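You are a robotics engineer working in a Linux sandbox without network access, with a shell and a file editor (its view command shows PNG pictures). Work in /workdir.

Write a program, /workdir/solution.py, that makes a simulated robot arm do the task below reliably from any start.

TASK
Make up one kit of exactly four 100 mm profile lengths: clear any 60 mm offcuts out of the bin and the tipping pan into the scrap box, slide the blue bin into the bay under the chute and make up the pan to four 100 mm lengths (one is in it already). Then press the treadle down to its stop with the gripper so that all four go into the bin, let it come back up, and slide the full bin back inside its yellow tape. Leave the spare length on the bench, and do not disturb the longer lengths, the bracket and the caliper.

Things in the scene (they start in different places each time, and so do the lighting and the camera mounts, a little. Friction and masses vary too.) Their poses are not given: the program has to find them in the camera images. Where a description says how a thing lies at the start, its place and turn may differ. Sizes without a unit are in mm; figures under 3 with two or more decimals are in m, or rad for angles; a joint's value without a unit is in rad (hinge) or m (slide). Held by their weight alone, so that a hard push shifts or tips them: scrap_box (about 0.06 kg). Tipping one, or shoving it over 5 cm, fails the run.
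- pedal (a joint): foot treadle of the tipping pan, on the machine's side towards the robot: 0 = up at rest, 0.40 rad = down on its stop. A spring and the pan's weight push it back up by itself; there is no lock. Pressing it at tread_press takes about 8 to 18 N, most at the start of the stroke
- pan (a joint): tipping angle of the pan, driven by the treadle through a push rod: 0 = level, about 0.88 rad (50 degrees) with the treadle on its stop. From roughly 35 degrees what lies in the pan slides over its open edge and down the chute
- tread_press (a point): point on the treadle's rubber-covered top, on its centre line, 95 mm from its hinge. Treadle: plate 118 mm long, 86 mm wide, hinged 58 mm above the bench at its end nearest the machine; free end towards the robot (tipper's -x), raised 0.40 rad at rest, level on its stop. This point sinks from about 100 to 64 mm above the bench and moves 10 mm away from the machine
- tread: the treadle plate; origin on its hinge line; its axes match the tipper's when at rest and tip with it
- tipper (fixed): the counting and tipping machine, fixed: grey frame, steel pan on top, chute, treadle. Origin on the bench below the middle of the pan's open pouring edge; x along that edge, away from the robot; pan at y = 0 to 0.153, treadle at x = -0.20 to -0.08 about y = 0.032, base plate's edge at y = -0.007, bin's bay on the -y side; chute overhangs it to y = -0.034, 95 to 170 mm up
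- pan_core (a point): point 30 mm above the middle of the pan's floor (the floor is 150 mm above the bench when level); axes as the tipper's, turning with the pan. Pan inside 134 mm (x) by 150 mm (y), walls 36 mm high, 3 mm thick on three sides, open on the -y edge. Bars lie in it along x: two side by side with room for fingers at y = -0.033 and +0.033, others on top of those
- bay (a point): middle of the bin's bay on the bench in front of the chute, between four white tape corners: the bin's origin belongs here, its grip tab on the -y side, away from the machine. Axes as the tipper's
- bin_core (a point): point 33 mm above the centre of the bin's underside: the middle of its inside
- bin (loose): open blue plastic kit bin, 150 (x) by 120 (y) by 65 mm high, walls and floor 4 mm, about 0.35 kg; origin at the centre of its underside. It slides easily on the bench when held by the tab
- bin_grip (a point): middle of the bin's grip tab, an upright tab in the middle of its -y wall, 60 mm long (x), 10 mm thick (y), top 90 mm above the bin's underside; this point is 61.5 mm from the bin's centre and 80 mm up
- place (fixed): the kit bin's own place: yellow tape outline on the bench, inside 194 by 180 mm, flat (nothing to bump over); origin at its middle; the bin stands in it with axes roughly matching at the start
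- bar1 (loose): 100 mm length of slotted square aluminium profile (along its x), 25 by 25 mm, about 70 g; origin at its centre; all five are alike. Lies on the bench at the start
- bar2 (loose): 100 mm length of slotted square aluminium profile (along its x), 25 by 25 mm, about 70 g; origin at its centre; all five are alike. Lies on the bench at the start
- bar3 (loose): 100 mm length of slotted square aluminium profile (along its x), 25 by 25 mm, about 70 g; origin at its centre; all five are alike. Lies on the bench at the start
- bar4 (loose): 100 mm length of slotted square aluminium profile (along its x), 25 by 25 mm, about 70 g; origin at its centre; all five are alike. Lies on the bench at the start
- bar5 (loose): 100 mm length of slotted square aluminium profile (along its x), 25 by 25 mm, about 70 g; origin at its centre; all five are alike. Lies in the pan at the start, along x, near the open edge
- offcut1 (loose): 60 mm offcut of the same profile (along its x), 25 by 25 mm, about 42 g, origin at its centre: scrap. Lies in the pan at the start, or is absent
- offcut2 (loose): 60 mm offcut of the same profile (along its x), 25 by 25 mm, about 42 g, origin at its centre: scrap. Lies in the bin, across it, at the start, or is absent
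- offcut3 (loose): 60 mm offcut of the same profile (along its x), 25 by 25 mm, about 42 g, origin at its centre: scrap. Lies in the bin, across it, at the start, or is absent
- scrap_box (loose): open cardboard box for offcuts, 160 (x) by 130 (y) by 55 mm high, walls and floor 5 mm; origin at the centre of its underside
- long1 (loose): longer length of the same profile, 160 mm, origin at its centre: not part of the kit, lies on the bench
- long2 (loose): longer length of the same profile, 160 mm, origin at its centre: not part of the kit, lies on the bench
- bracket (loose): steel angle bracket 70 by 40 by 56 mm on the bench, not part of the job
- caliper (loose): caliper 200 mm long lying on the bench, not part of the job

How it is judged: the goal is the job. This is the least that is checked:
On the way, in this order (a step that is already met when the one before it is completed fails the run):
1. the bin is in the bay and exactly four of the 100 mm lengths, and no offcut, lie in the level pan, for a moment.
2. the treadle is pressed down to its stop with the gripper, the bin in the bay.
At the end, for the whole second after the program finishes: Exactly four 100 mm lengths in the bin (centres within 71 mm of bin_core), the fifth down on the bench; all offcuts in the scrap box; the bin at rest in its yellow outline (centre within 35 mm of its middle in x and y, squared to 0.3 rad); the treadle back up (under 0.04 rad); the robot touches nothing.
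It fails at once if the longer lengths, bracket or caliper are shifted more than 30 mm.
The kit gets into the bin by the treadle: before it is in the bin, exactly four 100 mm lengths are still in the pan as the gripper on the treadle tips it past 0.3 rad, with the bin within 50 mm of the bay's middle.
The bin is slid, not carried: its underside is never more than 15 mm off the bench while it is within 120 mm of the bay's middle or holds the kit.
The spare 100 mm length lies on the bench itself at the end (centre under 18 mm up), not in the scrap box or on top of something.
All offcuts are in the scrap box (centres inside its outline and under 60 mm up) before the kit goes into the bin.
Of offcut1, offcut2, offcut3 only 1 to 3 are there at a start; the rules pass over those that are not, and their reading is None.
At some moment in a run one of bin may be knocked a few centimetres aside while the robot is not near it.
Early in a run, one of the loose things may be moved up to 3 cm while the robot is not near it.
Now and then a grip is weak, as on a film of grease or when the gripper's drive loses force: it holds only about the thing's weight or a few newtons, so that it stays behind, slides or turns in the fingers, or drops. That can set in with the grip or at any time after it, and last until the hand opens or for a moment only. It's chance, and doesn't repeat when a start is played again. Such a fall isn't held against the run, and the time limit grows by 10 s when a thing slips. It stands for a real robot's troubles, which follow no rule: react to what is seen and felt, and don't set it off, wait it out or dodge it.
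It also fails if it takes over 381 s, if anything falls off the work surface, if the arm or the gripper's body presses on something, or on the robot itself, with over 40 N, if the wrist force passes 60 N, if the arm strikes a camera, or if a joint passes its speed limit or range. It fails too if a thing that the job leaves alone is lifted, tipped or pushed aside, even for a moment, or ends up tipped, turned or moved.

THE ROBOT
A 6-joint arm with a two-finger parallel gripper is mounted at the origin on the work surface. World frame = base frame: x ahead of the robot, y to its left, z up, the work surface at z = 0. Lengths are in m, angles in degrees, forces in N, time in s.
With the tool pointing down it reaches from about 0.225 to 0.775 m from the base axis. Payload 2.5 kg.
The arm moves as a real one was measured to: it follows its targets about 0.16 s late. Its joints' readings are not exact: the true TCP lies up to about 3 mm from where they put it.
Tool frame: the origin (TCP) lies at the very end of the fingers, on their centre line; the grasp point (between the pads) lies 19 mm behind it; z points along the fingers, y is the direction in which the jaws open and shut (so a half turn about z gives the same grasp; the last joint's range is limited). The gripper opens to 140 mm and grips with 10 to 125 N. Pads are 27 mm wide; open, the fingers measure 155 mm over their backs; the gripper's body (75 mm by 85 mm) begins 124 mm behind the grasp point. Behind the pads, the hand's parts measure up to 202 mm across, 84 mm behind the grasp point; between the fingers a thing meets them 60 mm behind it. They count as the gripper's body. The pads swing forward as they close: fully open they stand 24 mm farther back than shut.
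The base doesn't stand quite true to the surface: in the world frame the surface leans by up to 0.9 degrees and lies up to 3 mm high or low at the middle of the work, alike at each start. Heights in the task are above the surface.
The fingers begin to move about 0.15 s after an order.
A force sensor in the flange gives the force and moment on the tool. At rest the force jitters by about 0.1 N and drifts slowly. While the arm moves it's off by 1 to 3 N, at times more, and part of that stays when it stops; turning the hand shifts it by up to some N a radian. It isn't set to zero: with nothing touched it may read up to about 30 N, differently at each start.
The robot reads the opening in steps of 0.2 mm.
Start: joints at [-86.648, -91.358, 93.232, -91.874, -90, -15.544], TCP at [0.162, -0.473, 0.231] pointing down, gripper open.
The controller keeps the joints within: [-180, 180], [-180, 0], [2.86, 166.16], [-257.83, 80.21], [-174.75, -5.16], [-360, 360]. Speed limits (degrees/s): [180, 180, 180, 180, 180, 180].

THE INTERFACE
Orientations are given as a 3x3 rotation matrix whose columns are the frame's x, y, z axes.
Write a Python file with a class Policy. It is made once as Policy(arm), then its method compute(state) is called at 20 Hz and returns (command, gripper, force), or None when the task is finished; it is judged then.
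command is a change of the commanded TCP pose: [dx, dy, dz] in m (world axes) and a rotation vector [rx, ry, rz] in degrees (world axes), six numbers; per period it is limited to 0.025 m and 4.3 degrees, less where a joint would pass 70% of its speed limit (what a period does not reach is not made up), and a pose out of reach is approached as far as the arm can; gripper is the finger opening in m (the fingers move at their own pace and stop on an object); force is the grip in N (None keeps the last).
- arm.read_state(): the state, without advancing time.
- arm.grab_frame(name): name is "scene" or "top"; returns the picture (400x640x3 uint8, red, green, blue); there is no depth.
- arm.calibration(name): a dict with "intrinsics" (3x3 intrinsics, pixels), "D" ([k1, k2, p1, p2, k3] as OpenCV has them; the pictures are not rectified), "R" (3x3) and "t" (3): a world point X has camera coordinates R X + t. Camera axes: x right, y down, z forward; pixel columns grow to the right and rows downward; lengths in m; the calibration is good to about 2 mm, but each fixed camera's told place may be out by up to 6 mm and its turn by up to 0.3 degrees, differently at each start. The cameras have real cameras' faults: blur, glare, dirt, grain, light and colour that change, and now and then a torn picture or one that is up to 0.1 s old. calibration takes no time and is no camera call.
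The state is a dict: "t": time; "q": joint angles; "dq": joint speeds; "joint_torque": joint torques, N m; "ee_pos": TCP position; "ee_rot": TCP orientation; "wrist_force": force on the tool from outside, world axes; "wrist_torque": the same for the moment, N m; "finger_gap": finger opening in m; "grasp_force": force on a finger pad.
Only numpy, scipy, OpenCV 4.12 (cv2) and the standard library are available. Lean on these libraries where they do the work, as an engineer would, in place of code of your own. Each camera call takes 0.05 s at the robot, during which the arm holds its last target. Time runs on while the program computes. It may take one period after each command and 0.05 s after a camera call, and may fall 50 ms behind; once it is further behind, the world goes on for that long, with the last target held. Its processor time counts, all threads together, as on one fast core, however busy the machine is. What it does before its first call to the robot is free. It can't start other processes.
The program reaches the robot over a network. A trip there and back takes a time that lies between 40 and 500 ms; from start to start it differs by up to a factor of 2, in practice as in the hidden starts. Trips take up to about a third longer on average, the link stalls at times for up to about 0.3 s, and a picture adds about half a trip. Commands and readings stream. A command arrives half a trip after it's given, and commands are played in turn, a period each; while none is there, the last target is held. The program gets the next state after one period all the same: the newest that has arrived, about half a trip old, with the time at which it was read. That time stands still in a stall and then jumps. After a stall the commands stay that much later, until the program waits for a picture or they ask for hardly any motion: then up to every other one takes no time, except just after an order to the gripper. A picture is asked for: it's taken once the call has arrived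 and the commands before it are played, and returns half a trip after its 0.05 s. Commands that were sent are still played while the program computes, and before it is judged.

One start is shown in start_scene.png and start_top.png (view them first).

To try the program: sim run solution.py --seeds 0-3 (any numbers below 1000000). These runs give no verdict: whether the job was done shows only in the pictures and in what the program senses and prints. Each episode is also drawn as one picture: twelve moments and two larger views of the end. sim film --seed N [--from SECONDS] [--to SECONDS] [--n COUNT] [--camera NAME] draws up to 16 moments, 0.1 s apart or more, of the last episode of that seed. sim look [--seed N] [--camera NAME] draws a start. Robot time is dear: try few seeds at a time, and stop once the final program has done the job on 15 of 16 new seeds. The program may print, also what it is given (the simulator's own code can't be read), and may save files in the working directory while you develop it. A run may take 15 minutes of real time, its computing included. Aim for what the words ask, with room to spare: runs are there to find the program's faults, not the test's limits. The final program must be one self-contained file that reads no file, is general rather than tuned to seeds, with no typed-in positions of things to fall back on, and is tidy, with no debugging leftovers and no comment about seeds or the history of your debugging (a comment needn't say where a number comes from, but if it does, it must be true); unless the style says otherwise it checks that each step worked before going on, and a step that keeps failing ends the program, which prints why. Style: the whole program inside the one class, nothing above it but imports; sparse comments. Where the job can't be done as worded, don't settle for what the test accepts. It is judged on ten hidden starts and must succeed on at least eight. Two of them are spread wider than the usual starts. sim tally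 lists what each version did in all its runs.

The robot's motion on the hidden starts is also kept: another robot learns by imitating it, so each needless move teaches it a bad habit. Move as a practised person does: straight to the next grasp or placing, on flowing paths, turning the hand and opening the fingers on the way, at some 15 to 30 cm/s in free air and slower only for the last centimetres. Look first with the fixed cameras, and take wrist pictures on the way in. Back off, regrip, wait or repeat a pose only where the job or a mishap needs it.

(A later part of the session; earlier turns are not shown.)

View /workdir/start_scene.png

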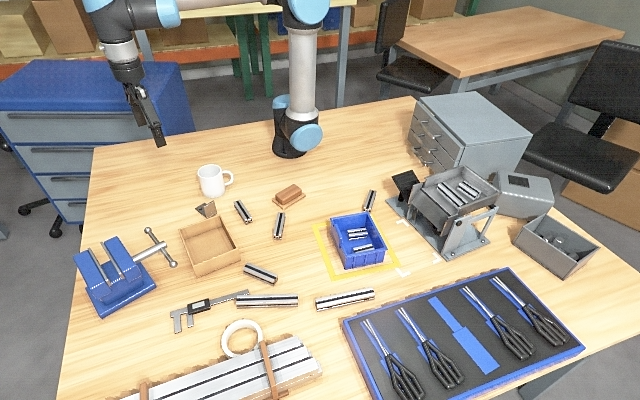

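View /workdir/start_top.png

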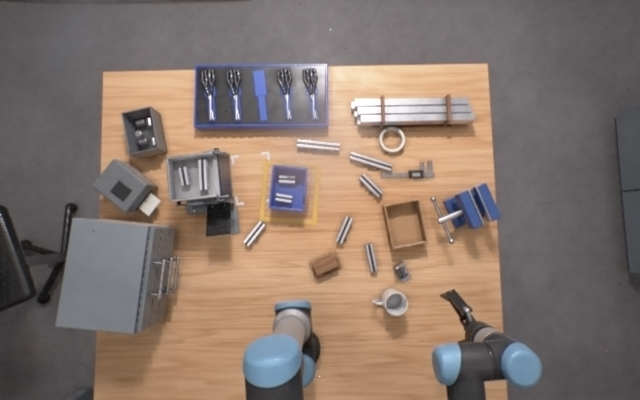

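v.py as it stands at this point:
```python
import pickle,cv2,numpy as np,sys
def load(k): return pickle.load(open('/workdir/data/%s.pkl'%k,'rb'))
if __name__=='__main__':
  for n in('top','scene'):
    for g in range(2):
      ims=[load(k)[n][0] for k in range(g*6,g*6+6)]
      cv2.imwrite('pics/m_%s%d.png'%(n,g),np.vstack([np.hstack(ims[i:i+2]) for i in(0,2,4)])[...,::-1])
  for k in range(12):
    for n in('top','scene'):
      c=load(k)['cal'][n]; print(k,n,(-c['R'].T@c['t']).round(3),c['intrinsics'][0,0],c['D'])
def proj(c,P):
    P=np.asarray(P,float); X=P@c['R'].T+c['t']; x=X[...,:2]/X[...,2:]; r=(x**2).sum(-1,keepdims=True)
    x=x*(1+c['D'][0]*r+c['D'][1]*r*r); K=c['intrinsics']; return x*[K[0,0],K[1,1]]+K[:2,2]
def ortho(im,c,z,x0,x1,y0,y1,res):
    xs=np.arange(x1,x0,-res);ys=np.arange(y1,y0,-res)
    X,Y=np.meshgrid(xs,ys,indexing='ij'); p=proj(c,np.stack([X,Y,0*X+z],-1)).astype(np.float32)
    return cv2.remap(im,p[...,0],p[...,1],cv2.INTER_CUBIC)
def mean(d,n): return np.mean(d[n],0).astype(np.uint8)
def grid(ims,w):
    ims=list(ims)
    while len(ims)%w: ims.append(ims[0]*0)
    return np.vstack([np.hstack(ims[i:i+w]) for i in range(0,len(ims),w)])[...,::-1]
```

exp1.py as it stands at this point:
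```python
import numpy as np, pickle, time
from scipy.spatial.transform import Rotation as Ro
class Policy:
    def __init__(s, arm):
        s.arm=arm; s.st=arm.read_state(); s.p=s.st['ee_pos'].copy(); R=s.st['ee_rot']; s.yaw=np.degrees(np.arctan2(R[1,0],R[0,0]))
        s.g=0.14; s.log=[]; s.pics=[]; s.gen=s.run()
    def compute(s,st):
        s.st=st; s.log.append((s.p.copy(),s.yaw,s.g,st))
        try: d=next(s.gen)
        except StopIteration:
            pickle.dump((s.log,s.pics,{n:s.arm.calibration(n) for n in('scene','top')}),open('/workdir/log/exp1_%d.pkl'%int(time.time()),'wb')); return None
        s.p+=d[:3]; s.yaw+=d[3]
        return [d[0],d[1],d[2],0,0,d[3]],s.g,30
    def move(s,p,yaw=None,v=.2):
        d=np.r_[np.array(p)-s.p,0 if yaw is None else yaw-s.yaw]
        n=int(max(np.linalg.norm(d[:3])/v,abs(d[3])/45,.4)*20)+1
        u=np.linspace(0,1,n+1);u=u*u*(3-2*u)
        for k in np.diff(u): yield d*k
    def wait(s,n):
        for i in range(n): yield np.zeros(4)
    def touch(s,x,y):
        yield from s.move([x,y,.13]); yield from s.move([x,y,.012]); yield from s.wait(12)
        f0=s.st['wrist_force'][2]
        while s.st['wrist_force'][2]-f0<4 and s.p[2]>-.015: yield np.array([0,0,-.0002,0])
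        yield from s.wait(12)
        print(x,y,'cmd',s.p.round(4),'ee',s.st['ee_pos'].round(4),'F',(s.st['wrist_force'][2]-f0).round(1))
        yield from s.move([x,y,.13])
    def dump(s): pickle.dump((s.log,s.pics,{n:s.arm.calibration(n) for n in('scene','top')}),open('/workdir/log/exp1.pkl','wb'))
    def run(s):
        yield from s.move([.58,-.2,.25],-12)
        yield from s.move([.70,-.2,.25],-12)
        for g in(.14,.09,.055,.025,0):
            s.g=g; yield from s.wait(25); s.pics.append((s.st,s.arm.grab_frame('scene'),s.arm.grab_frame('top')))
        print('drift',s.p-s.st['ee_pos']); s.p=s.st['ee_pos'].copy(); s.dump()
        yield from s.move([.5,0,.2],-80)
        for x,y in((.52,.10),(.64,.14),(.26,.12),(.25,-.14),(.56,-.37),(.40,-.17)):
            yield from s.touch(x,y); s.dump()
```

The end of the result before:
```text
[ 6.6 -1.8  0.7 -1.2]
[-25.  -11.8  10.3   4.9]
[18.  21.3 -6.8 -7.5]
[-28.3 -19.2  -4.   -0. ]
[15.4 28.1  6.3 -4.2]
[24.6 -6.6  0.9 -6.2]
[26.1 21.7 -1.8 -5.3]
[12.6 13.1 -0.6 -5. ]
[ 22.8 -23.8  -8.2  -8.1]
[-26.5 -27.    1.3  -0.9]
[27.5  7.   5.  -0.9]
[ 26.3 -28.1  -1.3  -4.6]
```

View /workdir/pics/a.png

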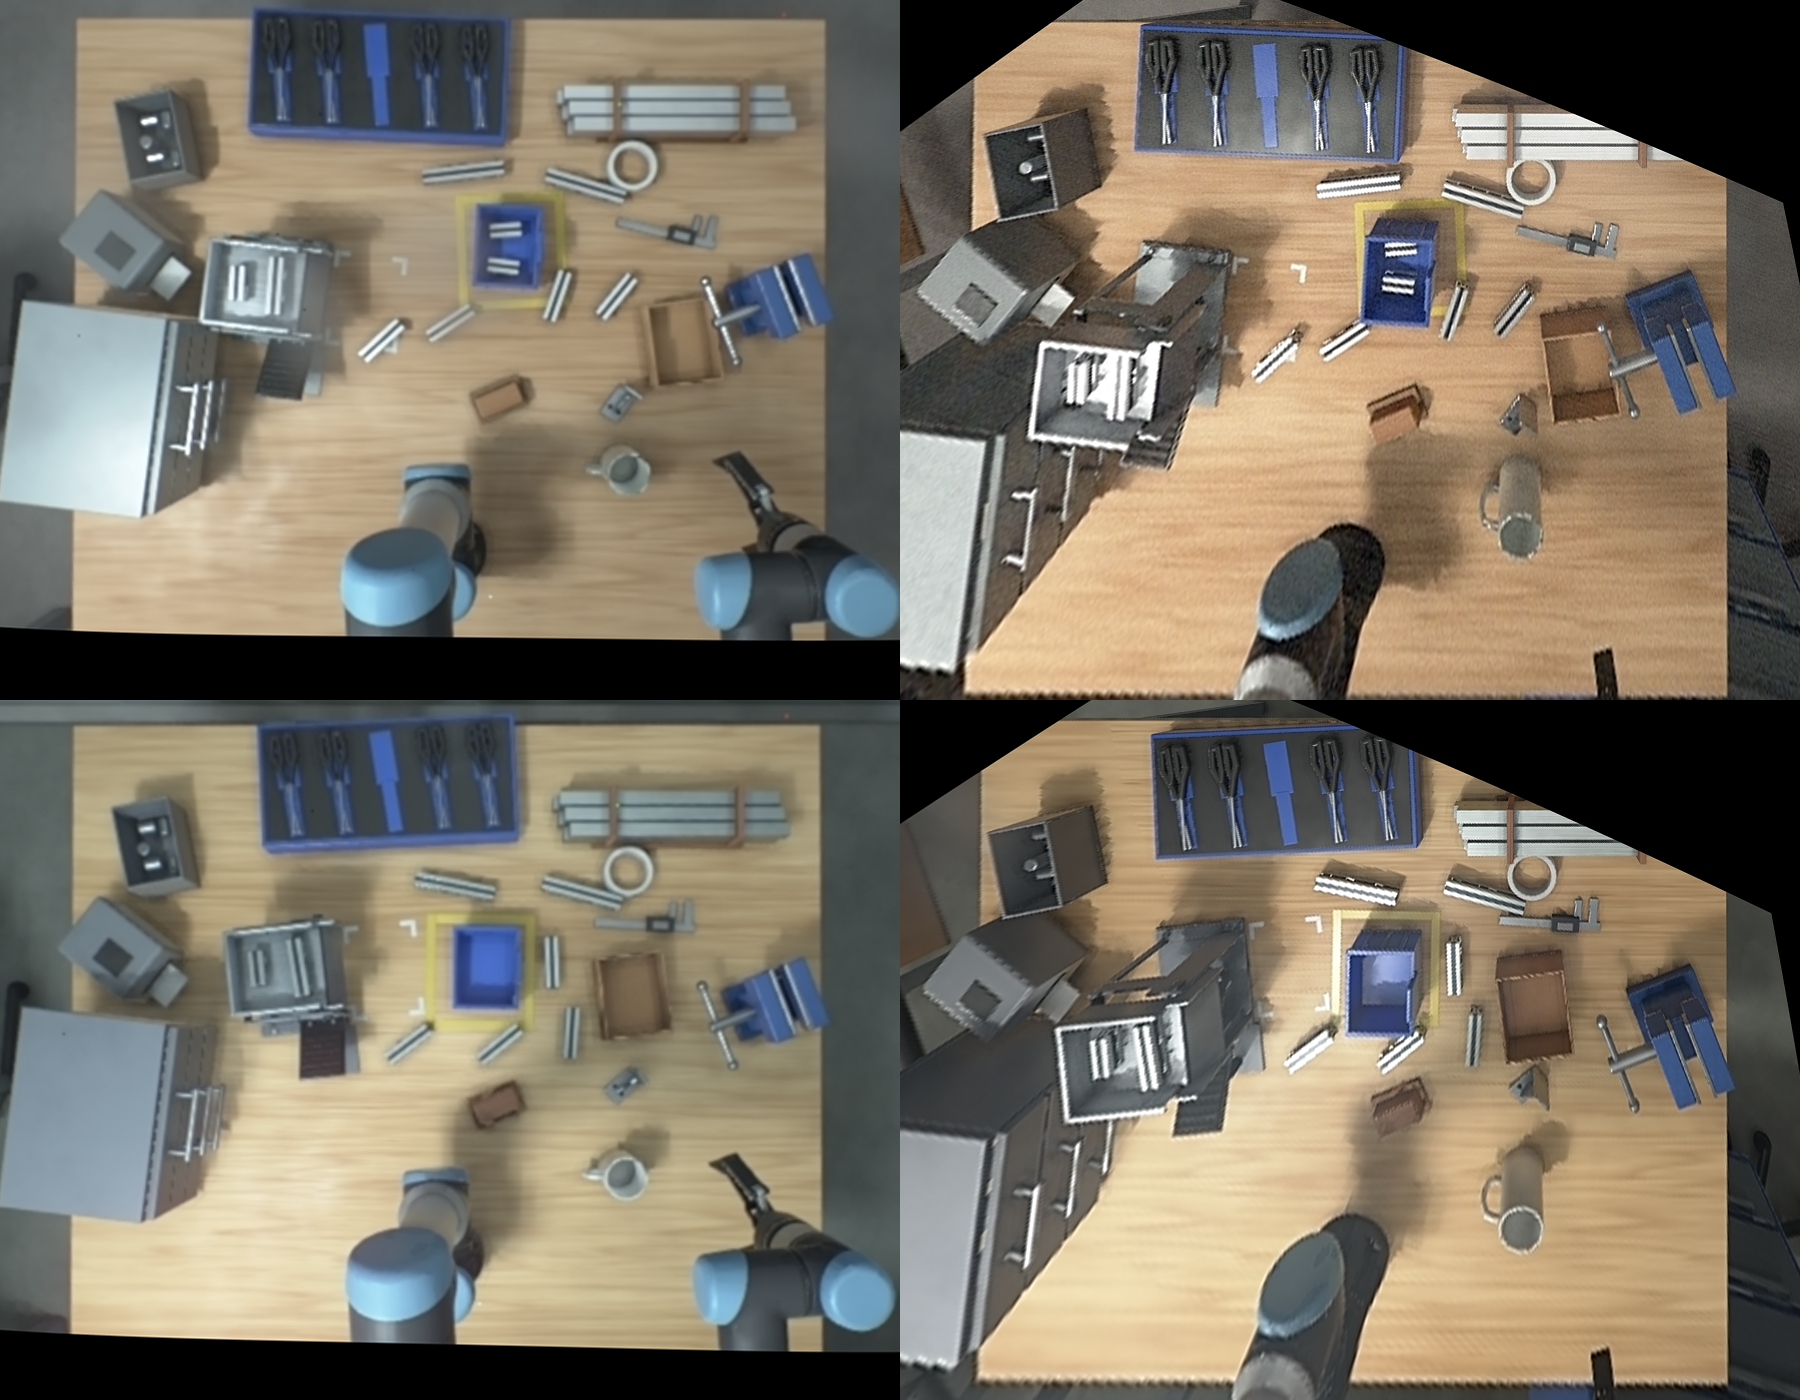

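```bash
cd /workdir; python3 - <<'E'
s=open('exp1.py').read()
a=s.index('    def touch(s')
s=s[:a].replace("pickle.dump((s.log,s.pics,{n:s.arm.calibration(n) for n in('scene','top')}),open('/workdir/log/exp1_%d.pkl'%int(time.time()),'wb'))","pickle.dump((s.log,s.pics,{n:s.arm.calibration(n) for n in('scene','top')}),open('/workdir/log/exp2_%d.pkl'%int(time.time()),'wb'))")+'''    def touch(s,x,y):
        yield from s.move([x,y,.16],v=.3); s.pics.append((s.st,None,s.arm.grab_frame('top'))); s.pics[-1]=(s.arm.read_state(),)+s.pics[-1][1:]
        yield from s.move([x,y,.009]); yield from s.wait(12)
        f0=s.st['wrist_force'][2]
        while s.st['wrist_force'][2]-f0<4 and s.p[2]>-.015:
            yield np.array([0,0,-np.clip(s.p[2]-(s.st['ee_pos'][2]-.001),0,.0002),0])
        print(x,y,'cmd',s.p.round(4),'ee',s.st['ee_pos'].round(4),'F',(s.st['wrist_force'][2]-f0).round(1))
        yield from s.move([x,y,.16])
    def run(s):
        s.g=0
        for x,y in((.22,-.54),(.22,-.2),(.26,.12),(.70,.25),(.53,.10)):
            yield from s.touch(x,y)
'''
open('exp2.py','w').write(s)
E
sim run exp2.py --seeds 0-1; sim run exp2.py --seeds 7
```

```text
seed 0: stopped at 21.88 s: the force at the wrist passed 60 N (21.88 s)
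  peaks (forces smoothed over 0.04 s; joint_speed as a share of its limit): {'wrist_N': 74.11, 'joint_speed': 0.56}
  printed:
    0.22 -0.54 cmd [ 0.22   -0.54    0.0031] ee [ 0.22   -0.54    0.0041] F 5.0
    0.22 -0.2 cmd [ 0.22   -0.2     0.0019] ee [ 0.22   -0.2001  0.0029] F 10.2
    0.26 0.12 cmd [2.6e-01 1.2e-01 2.0e-04] ee [0.26   0.12   0.0012] F 4.6
seed 1: stopped at 19.60 s: the force at the wrist passed 60 N (19.6 s)
  peaks (forces smoothed over 0.04 s; joint_speed as a share of its limit): {'wrist_N': 69.06, 'joint_speed': 0.56}
  printed:
    0.22 -0.54 cmd [ 0.22   -0.54    0.0031] ee [ 0.22   -0.54    0.0041] F 4.5
    0.22 -0.2 cmd [ 0.22   -0.2     0.0019] ee [ 0.22   -0.2     0.0029] F 9.3
    0.26 0.12 cmd [0.26   0.12   0.0003] ee [0.26   0.12   0.0012] F 5.1
seed 0 drawn, picture: /workdir/pics/film_16_0.png
seed 1 drawn, picture: /workdir/pics/film_16_1.png
2 run
seed 7: stopped at 22.97 s: the force at the wrist passed 60 N (22.97 s)
  peaks (forces smoothed over 0.04 s; joint_speed as a share of its limit): {'wrist_N': 74.73, 'joint_speed': 0.56}
  printed:
    0.22 -0.54 cmd [ 0.22   -0.54    0.0031] ee [ 0.22   -0.54    0.0041] F 4.4
    0.22 -0.2 cmd [ 0.22   -0.2     0.0019] ee [ 0.22   -0.2     0.0029] F 5.0
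    0.26 0.12 cmd [2.6e-01 1.2e-01 2.0e-04] ee [0.2601 0.12   0.0011] F 8.3
seed 7 drawn, picture: /workdir/pics/film_17_7.png
1 run
```

```bash
cd /workdir; cat > p1.py <<'E'
from v import *
from scipy.spatial.transform import Rotation as Ro
import time
A=np.array([[1,.22,-.54],[1,.22,-.2],[1,.26,.12],[1,.52,.1],[1,.64,.14]]);print(np.linalg.lstsq(A,[4.25,3.05,1.3,-.4,-1.5],rcond=None))
Rb=Ro.from_rotvec([-.004,.007,0]).as_matrix(); tb=np.array([0,0,.0036])
def cal(c): return dict(c,R=c['R']@Rb,t=c['t']+c['R']@tb)
def prep(im): return np.log(im.astype(np.float32)+12)
def rot(a): return np.array([[np.cos(a),-np.sin(a)],[np.sin(a),np.cos(a)]])
def plan(L,c,z,cen,yaw,nx,ny,res):
    g=(np.mgrid[:nx,:ny].transpose(1,2,0)-[(nx-1)/2,(ny-1)/2])*res
    xy=g@rot(yaw).T+cen
    p=proj(c,np.dstack([xy,np.full((nx,ny),z)])).astype(np.float32)
    return cv2.remap(L,p[...,0],p[...,1],cv2.INTER_LINEAR),xy
def rects(L,c,z,hx,hy,yaws,k=6):
    res=.004; out=[]
    for yaw in yaws:
        I,xy=plan(L,c,z,[.5,0],yaw,170,300,res)
        S=0
        for ax,h,l in((0,hx,hy),(1,hy,hx)):
            n=int(1.7*l/res)|1
            B=cv2.blur(I,(n,1) if ax==0 else (1,n)); a=np.roll(B,1,ax); b=np.roll(B,-1,ax)
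            E=np.sqrt((((a-b)/2)**2+(B-(a+b)/2)**2).mean(-1)); E=np.log(E+.02).clip(None,-1.8)
            s=round(h/res); S=S+np.roll(E,s,ax)+np.roll(E,-s,ax)
        m=(S==cv2.dilate(S,np.ones((9,9))))&(np.hypot(*xy.transpose(2,0,1))<.75)&(xy[...,0]>.25)
        out+=[(s,*p,yaw) for s,p in zip(S[m],xy[m])]
    out=np.array(sorted(out,reverse=True)); keep=[]
    for o in out:
        if all(np.hypot(*(o[1:3]-q[1:3]))>.02 for q in keep): keep.append(o)
        if len(keep)==k: break
    return np.array(keep)
if __name__=='__main__':
  ims=[];P=[]
  for k in range(12):
    d=load(k);c=cal(d['cal']['top']);im=mean(d,'top');L=prep(im);t=time.time()
    r=rects(L,c,.186,.0685,.076,np.radians(np.arange(-30,31,3)),3);print(k,time.time()-t);print(r.round(3))
    p=r[0,1:];P.append(p)
    ims.append([plan(im,c,z,p[:2],p[2],500,500,.001)[0][::-1,::-1] for z in(0,.085,.186)])
  cv2.imwrite('pics/a.png',grid([i[2][::2,::2] for i in ims],4))
E
python3 p1.py
```

View /workdir/pics/a.png

```text
(array([ 3.74609683, -7.28533158, -4.00061206]), array([0.02173298]), np.int32(3), array([2.39456888, 0.65153741, 0.24807034]))
0 0.388089656829834
[[-7.262  0.423 -0.563  0.367]
 [-7.359  0.475 -0.554  0.471]
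 [-7.492  0.523  0.333 -0.052]]
1 0.3762176036834717
[[-7.227  0.539  0.288  0.052]
 [-7.512  0.55  -0.094  0.   ]
 [-7.706  0.552  0.249  0.105]]
2 0.3455188274383545
[[-7.2    0.582  0.27   0.   ]
 [-8.     0.549  0.269  0.157]
 [-8.058  0.582  0.23   0.   ]]
3 0.36586856842041016
[[-7.2    0.566  0.345 -0.105]
 [-7.593  0.583 -0.023 -0.157]
 [-7.663  0.57   0.378  0.   ]]
4 0.34319543838500977
[[-7.301  0.6    0.277 -0.105]
 [-8.169  0.473 -0.407  0.157]
 [-8.604  0.595  0.237 -0.105]]
5 0.3551912307739258
[[-7.22   0.539  0.328 -0.052]
 [-7.796  0.588 -0.019 -0.105]
 [-7.817  0.406  0.383 -0.052]]
6 0.3534407615661621
[[-7.2    0.534  0.278  0.   ]
 [-7.638  0.534  0.322  0.   ]
 [-7.916  0.536  0.345 -0.052]]
7 0.36513686180114746
[[-7.2    0.624  0.26  -0.052]
 [-8.066  0.618  0.218 -0.157]
 [-8.108  0.587  0.261  0.105]]
8 0.36008238792419434
[[-7.465  0.515 -0.355 -0.052]
 [-7.65   0.63   0.241  0.105]
 [-7.794  0.405 -0.58   0.314]]
9 0.37697553634643555
[[-7.2    0.642  0.234  0.052]
 [-7.887  0.428 -0.565  0.367]
 [-8.039  0.473 -0.541  0.471]]
10 0.36048412322998047
[[-7.26   0.539  0.252 -0.052]
 [-7.519  0.424 -0.567  0.367]
 [-7.801  0.467 -0.54   0.471]]
11 0.38569188117980957
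[[-8.522  0.547  0.315 -0.105]
 [-8.906  0.473 -0.541  0.471]
 [-8.925  0.451 -0.554  0.419]]
```

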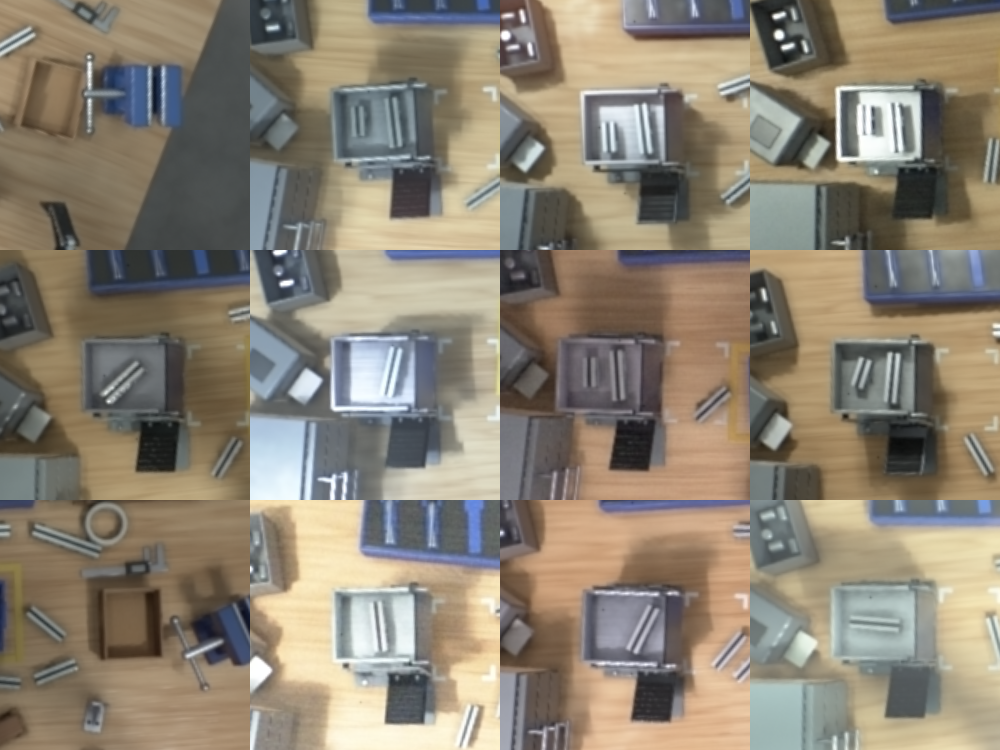

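```bash
cd /workdir; cat > p2.py <<'E'
from p1 import *
from scipy.optimize import minimize
def loop(pts): return [(pts[i],pts[(i+1)%len(pts)]) for i in range(len(pts))]
def chain(pts): return list(zip(pts,pts[1:]))
fx,fz=-.08-.118*np.cos(.4)+.002,.058+.118*np.sin(.4)+.005
TIP=np.array(chain([(-.0685,0.01,.186),(-.0685,.1515,.186),(.0685,.1515,.186),(.0685,0.01,.186)])+[((-.06,0,.15),(.06,0,.15))]+chain([(-.09,-.011,.068),(fx,-.011,fz),(fx,.075,fz),(-.09,.075,.068)]))
def put(M,P):
    P=np.atleast_2d(P);c,s=np.cos(P[:,2]),np.sin(P[:,2]);e=(slice(None),)+(None,)*(M.ndim-1)
    return np.stack([c[e]*M[...,0]-s[e]*M[...,1]+P[:,0][e],s[e]*M[...,0]+c[e]*M[...,1]+P[:,1][e],M[...,2]+0*c[e]],-1)
def score(L,c,M,P):
    p=proj(c,put(M,P));a=p[:,:,0];d=p[:,:,1]-a;n=d[...,::-1]*[1,-1]/np.linalg.norm(d,axis=-1,keepdims=True)
    q=(a[:,:,None,None]+d[:,:,None,None]*np.linspace(.08,.92,14)[:,None]+n[:,:,None,None]*np.array([-1.2,0,1.2])[:,None,None]).astype(np.float32)
    v=cv2.remap(L,q.reshape(len(p),-1,2),None,cv2.INTER_LINEAR).reshape(q.shape[:-1]+(3,)).mean(3)
    E=np.sqrt((((v[:,:,0]-v[:,:,2])/2)**2+(v[:,:,1]-(v[:,:,0]+v[:,:,2])/2)**2).mean(-1))
    return np.log(E+.03).mean(1)
def fit(L,c,M,p,steps=(.004,.002,.001,.0005)):
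    G=np.mgrid[-2:3,-2:3,-2:3].reshape(3,-1).T*[1,1,8]
    for s in steps:
        P=p+G*s;S=score(L,c,M,P);p=P[S.argmax()]
    return p,S.max()
if __name__=='__main__':
  ims=[];O=[];PP=[]
  for k in range(12):
    d=load(k);c=cal(d['cal']['top']);im=mean(d,'top');L=prep(im)
    r=rects(L,c,.186,.0685,.076,np.radians(np.arange(-30,31,6)),5)
    F=[fit(L,c,TIP,np.r_[q[1:3]+rot(q[3])@[0,-.076],q[3]]) for q in r];p,s=max(F,key=lambda f:f[1])
    c2=cal(d['cal']['scene']);im2=mean(d,'scene');p2,s2=fit(prep(im2),c2,TIP,p,(.006,.004,.002,.001,.0005))
    print(k,p.round(3),np.round([f[1] for f in F],2),((p2-p)*1000).round(1),round(s2,2));PP.append((p,p2))
    O.append([plan(im,c,z,p[:2],p[2],800,800,.0006)[0][::-1,::-1].astype(float) for z in(0,.085)]+[plan(im2,c2,0,p2[:2],p2[2],800,800,.0006)[0][::-1,::-1].astype(float)]+[plan(im,c,.186,p[:2],p[2],800,800,.0006)[0][::-1,::-1].astype(float)])
    for i,cc,pp in((im,c,p),(im2,c2,p2)):
        u=proj(cc,put(np.array([[0,.04,.1]]),pp))[0,0].astype(int)-55
        z=cv2.resize(i[u[1]:u[1]+110,u[0]:u[0]+110],None,fx=4,fy=4,interpolation=cv2.INTER_CUBIC)
        for a,b in ((proj(cc,put(TIP,pp))[0]-u+.5)*4-.5).round().astype(int): cv2.line(z,tuple(map(int,a)),tuple(map(int,b)),(255,0,0),1)
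        ims.append(z)
  cv2.imwrite('pics/a.png',grid([ims[i] for i in(0,1,2,3,4,5,14,15,16,17,22,23)],4))
  O=np.mean(O,0).astype(np.uint8).copy()
  for o in O: o[400%50::50,::5]=(255,0,0);o[::5,400%50::50]=(255,0,0);o[400]=0;o[:,400]=0
  cv2.imwrite('pics/b.png',grid(O,2))
E
python3 p2.py
```

View /workdir/pics/a.png

View /workdir/pics/b.png

```text
(array([ 3.74609683, -7.28533158, -4.00061206]), array([0.02173298]), np.int32(3), array([2.39456888, 0.65153741, 0.24807034]))
0 [ 0.502  0.254 -0.133] [-1.44 -2.38 -2.17 -2.5  -2.23] [-17.   7.  24.] -0.79
1 [0.545 0.215 0.097] [-1.23 -2.27 -2.   -2.33 -2.5 ] [ 8.  -6.5 20. ] -0.68
2 [0.576 0.198 0.028] [-1.3  -1.57 -2.   -2.27 -2.65] [ -1.   -1.5 -28. ] -0.88
3 [ 0.554  0.264 -0.093] [-1.08 -2.15 -2.11 -2.12 -2.46] [-4.  3.  8.] -0.91
4 [ 0.585  0.206 -0.113] [-1.23 -2.4  -2.16 -2.55 -2.84] [-12.    0.5 -12. ] -1.05
5 [ 0.533  0.258 -0.064] [-1.33 -2.1  -2.3  -2.52 -2.63] [-1.5  2.5 20. ] -0.56
6 [ 0.524  0.26  -0.02 ] [-2.15 -1.25 -2.08 -2.3  -2.24] [1. 3. 0.] -0.8
7 [ 0.613  0.189 -0.061] [-1.29 -2.03 -2.14 -2.34 -2.31] [-9. 12. -4.] -1.14
8 [0.63  0.166 0.061] [-2.23 -1.24 -2.61 -2.3  -2.35] [9.5 1.  4. ] -1.05
9 [0.641 0.16  0.065] [-1.28 -2.21 -2.36 -2.54 -2.81] [-9.5  6.  16. ] -0.57
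10 [ 0.522  0.181 -0.097] [-1.14 -2.31 -2.36 -2.47 -2.45] [ 3.5  7.  -4. ] -0.88
11 [ 0.538  0.249 -0.105] [-1.81 -2.8  -2.92 -2.73 -2.86] [ 3.5 -5.5  4. ] -0.87
```

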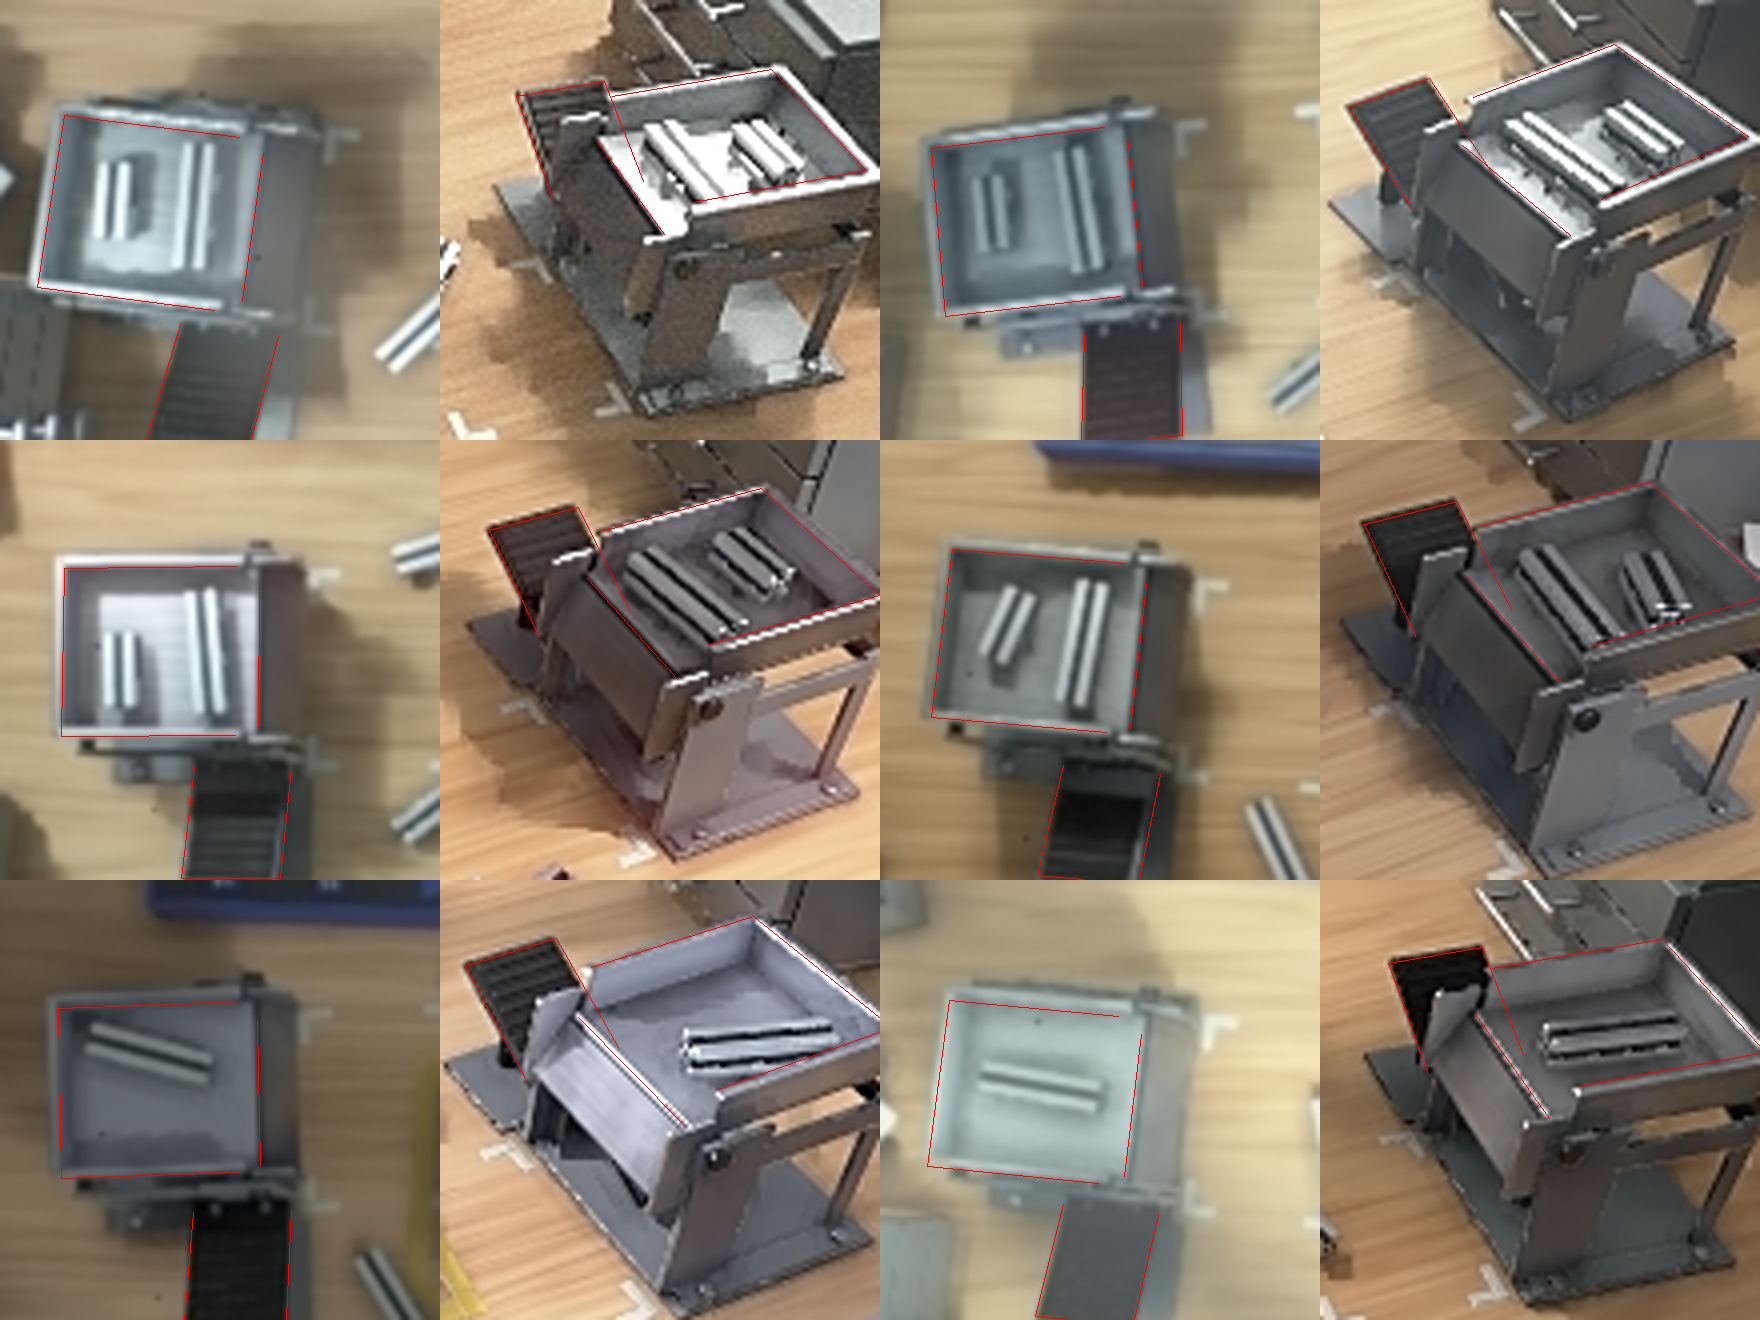

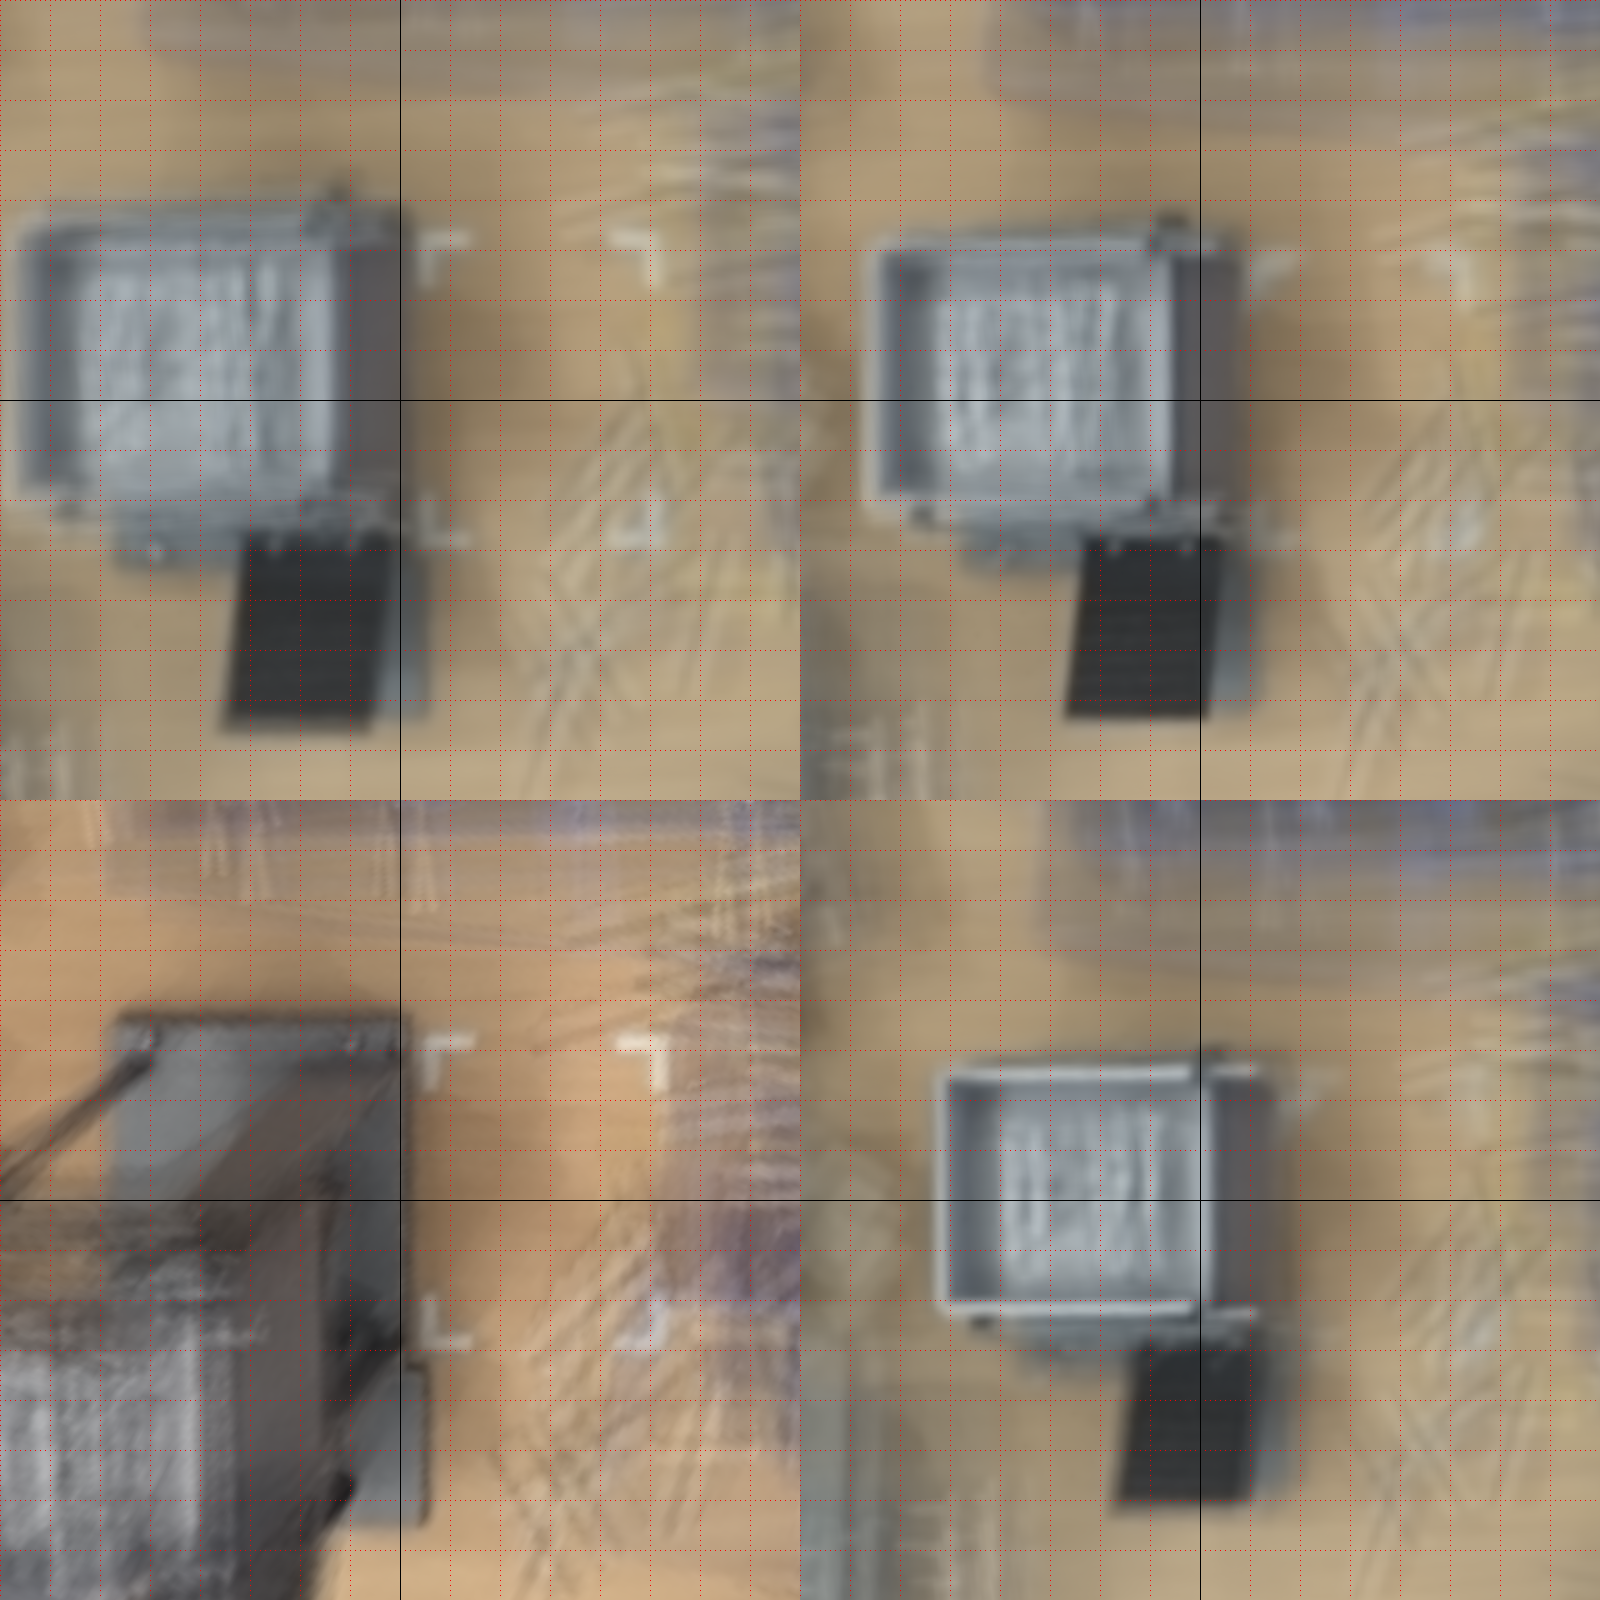

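```bash
cd /workdir; cat > p3.py <<'E'
from p2 import *
ims=[]
for k in (0,1,3,9,11,8):
    d=load(k);c=cal(d['cal']['top']);im=mean(d,'top');L=prep(im)
    b=ortho(L,c,.05,.3,.75,-.3,.2,.002); m=(b[...,2]-b[...,0]>.3); r,cc=np.nonzero(m); p=[.75-r.mean()*.002,.2-cc.mean()*.002,.04]
    for n in('top','scene'):
        u=proj(cal(d['cal'][n]),p).astype(int)-45
        ims.append(cv2.resize(mean(d,n)[u[1]:u[1]+90,u[0]:u[0]+90],None,fx=5,fy=5,interpolation=cv2.INTER_CUBIC))
cv2.imwrite('pics/a.png',grid(ims,4))
log,pics,ca=pickle.load(open('log/exp1.pkl','rb'))
ims=[]
for im,c,st in [(mean(load(k),'top'),load(k)['cal']['top'],load(k)['st']) for k in(0,8,9,11)]+[(pics[0][2],ca['top'],pics[0][0])]:
    p=st['ee_pos']
    ims.append(plan(im,c,p[2]+.40,p[:2],0,400,400,.0005)[0][::-1,::-1].copy()); ims[-1][200]=255;ims[-1][:,200]=255
cv2.imwrite('pics/b.png',grid(ims,3))
E
python3 p3.py
```

View /workdir/pics/a.png

View /workdir/pics/b.png

```text
(array([ 3.74609683, -7.28533158, -4.00061206]), array([0.02173298]), np.int32(3), array([2.39456888, 0.65153741, 0.24807034]))
```

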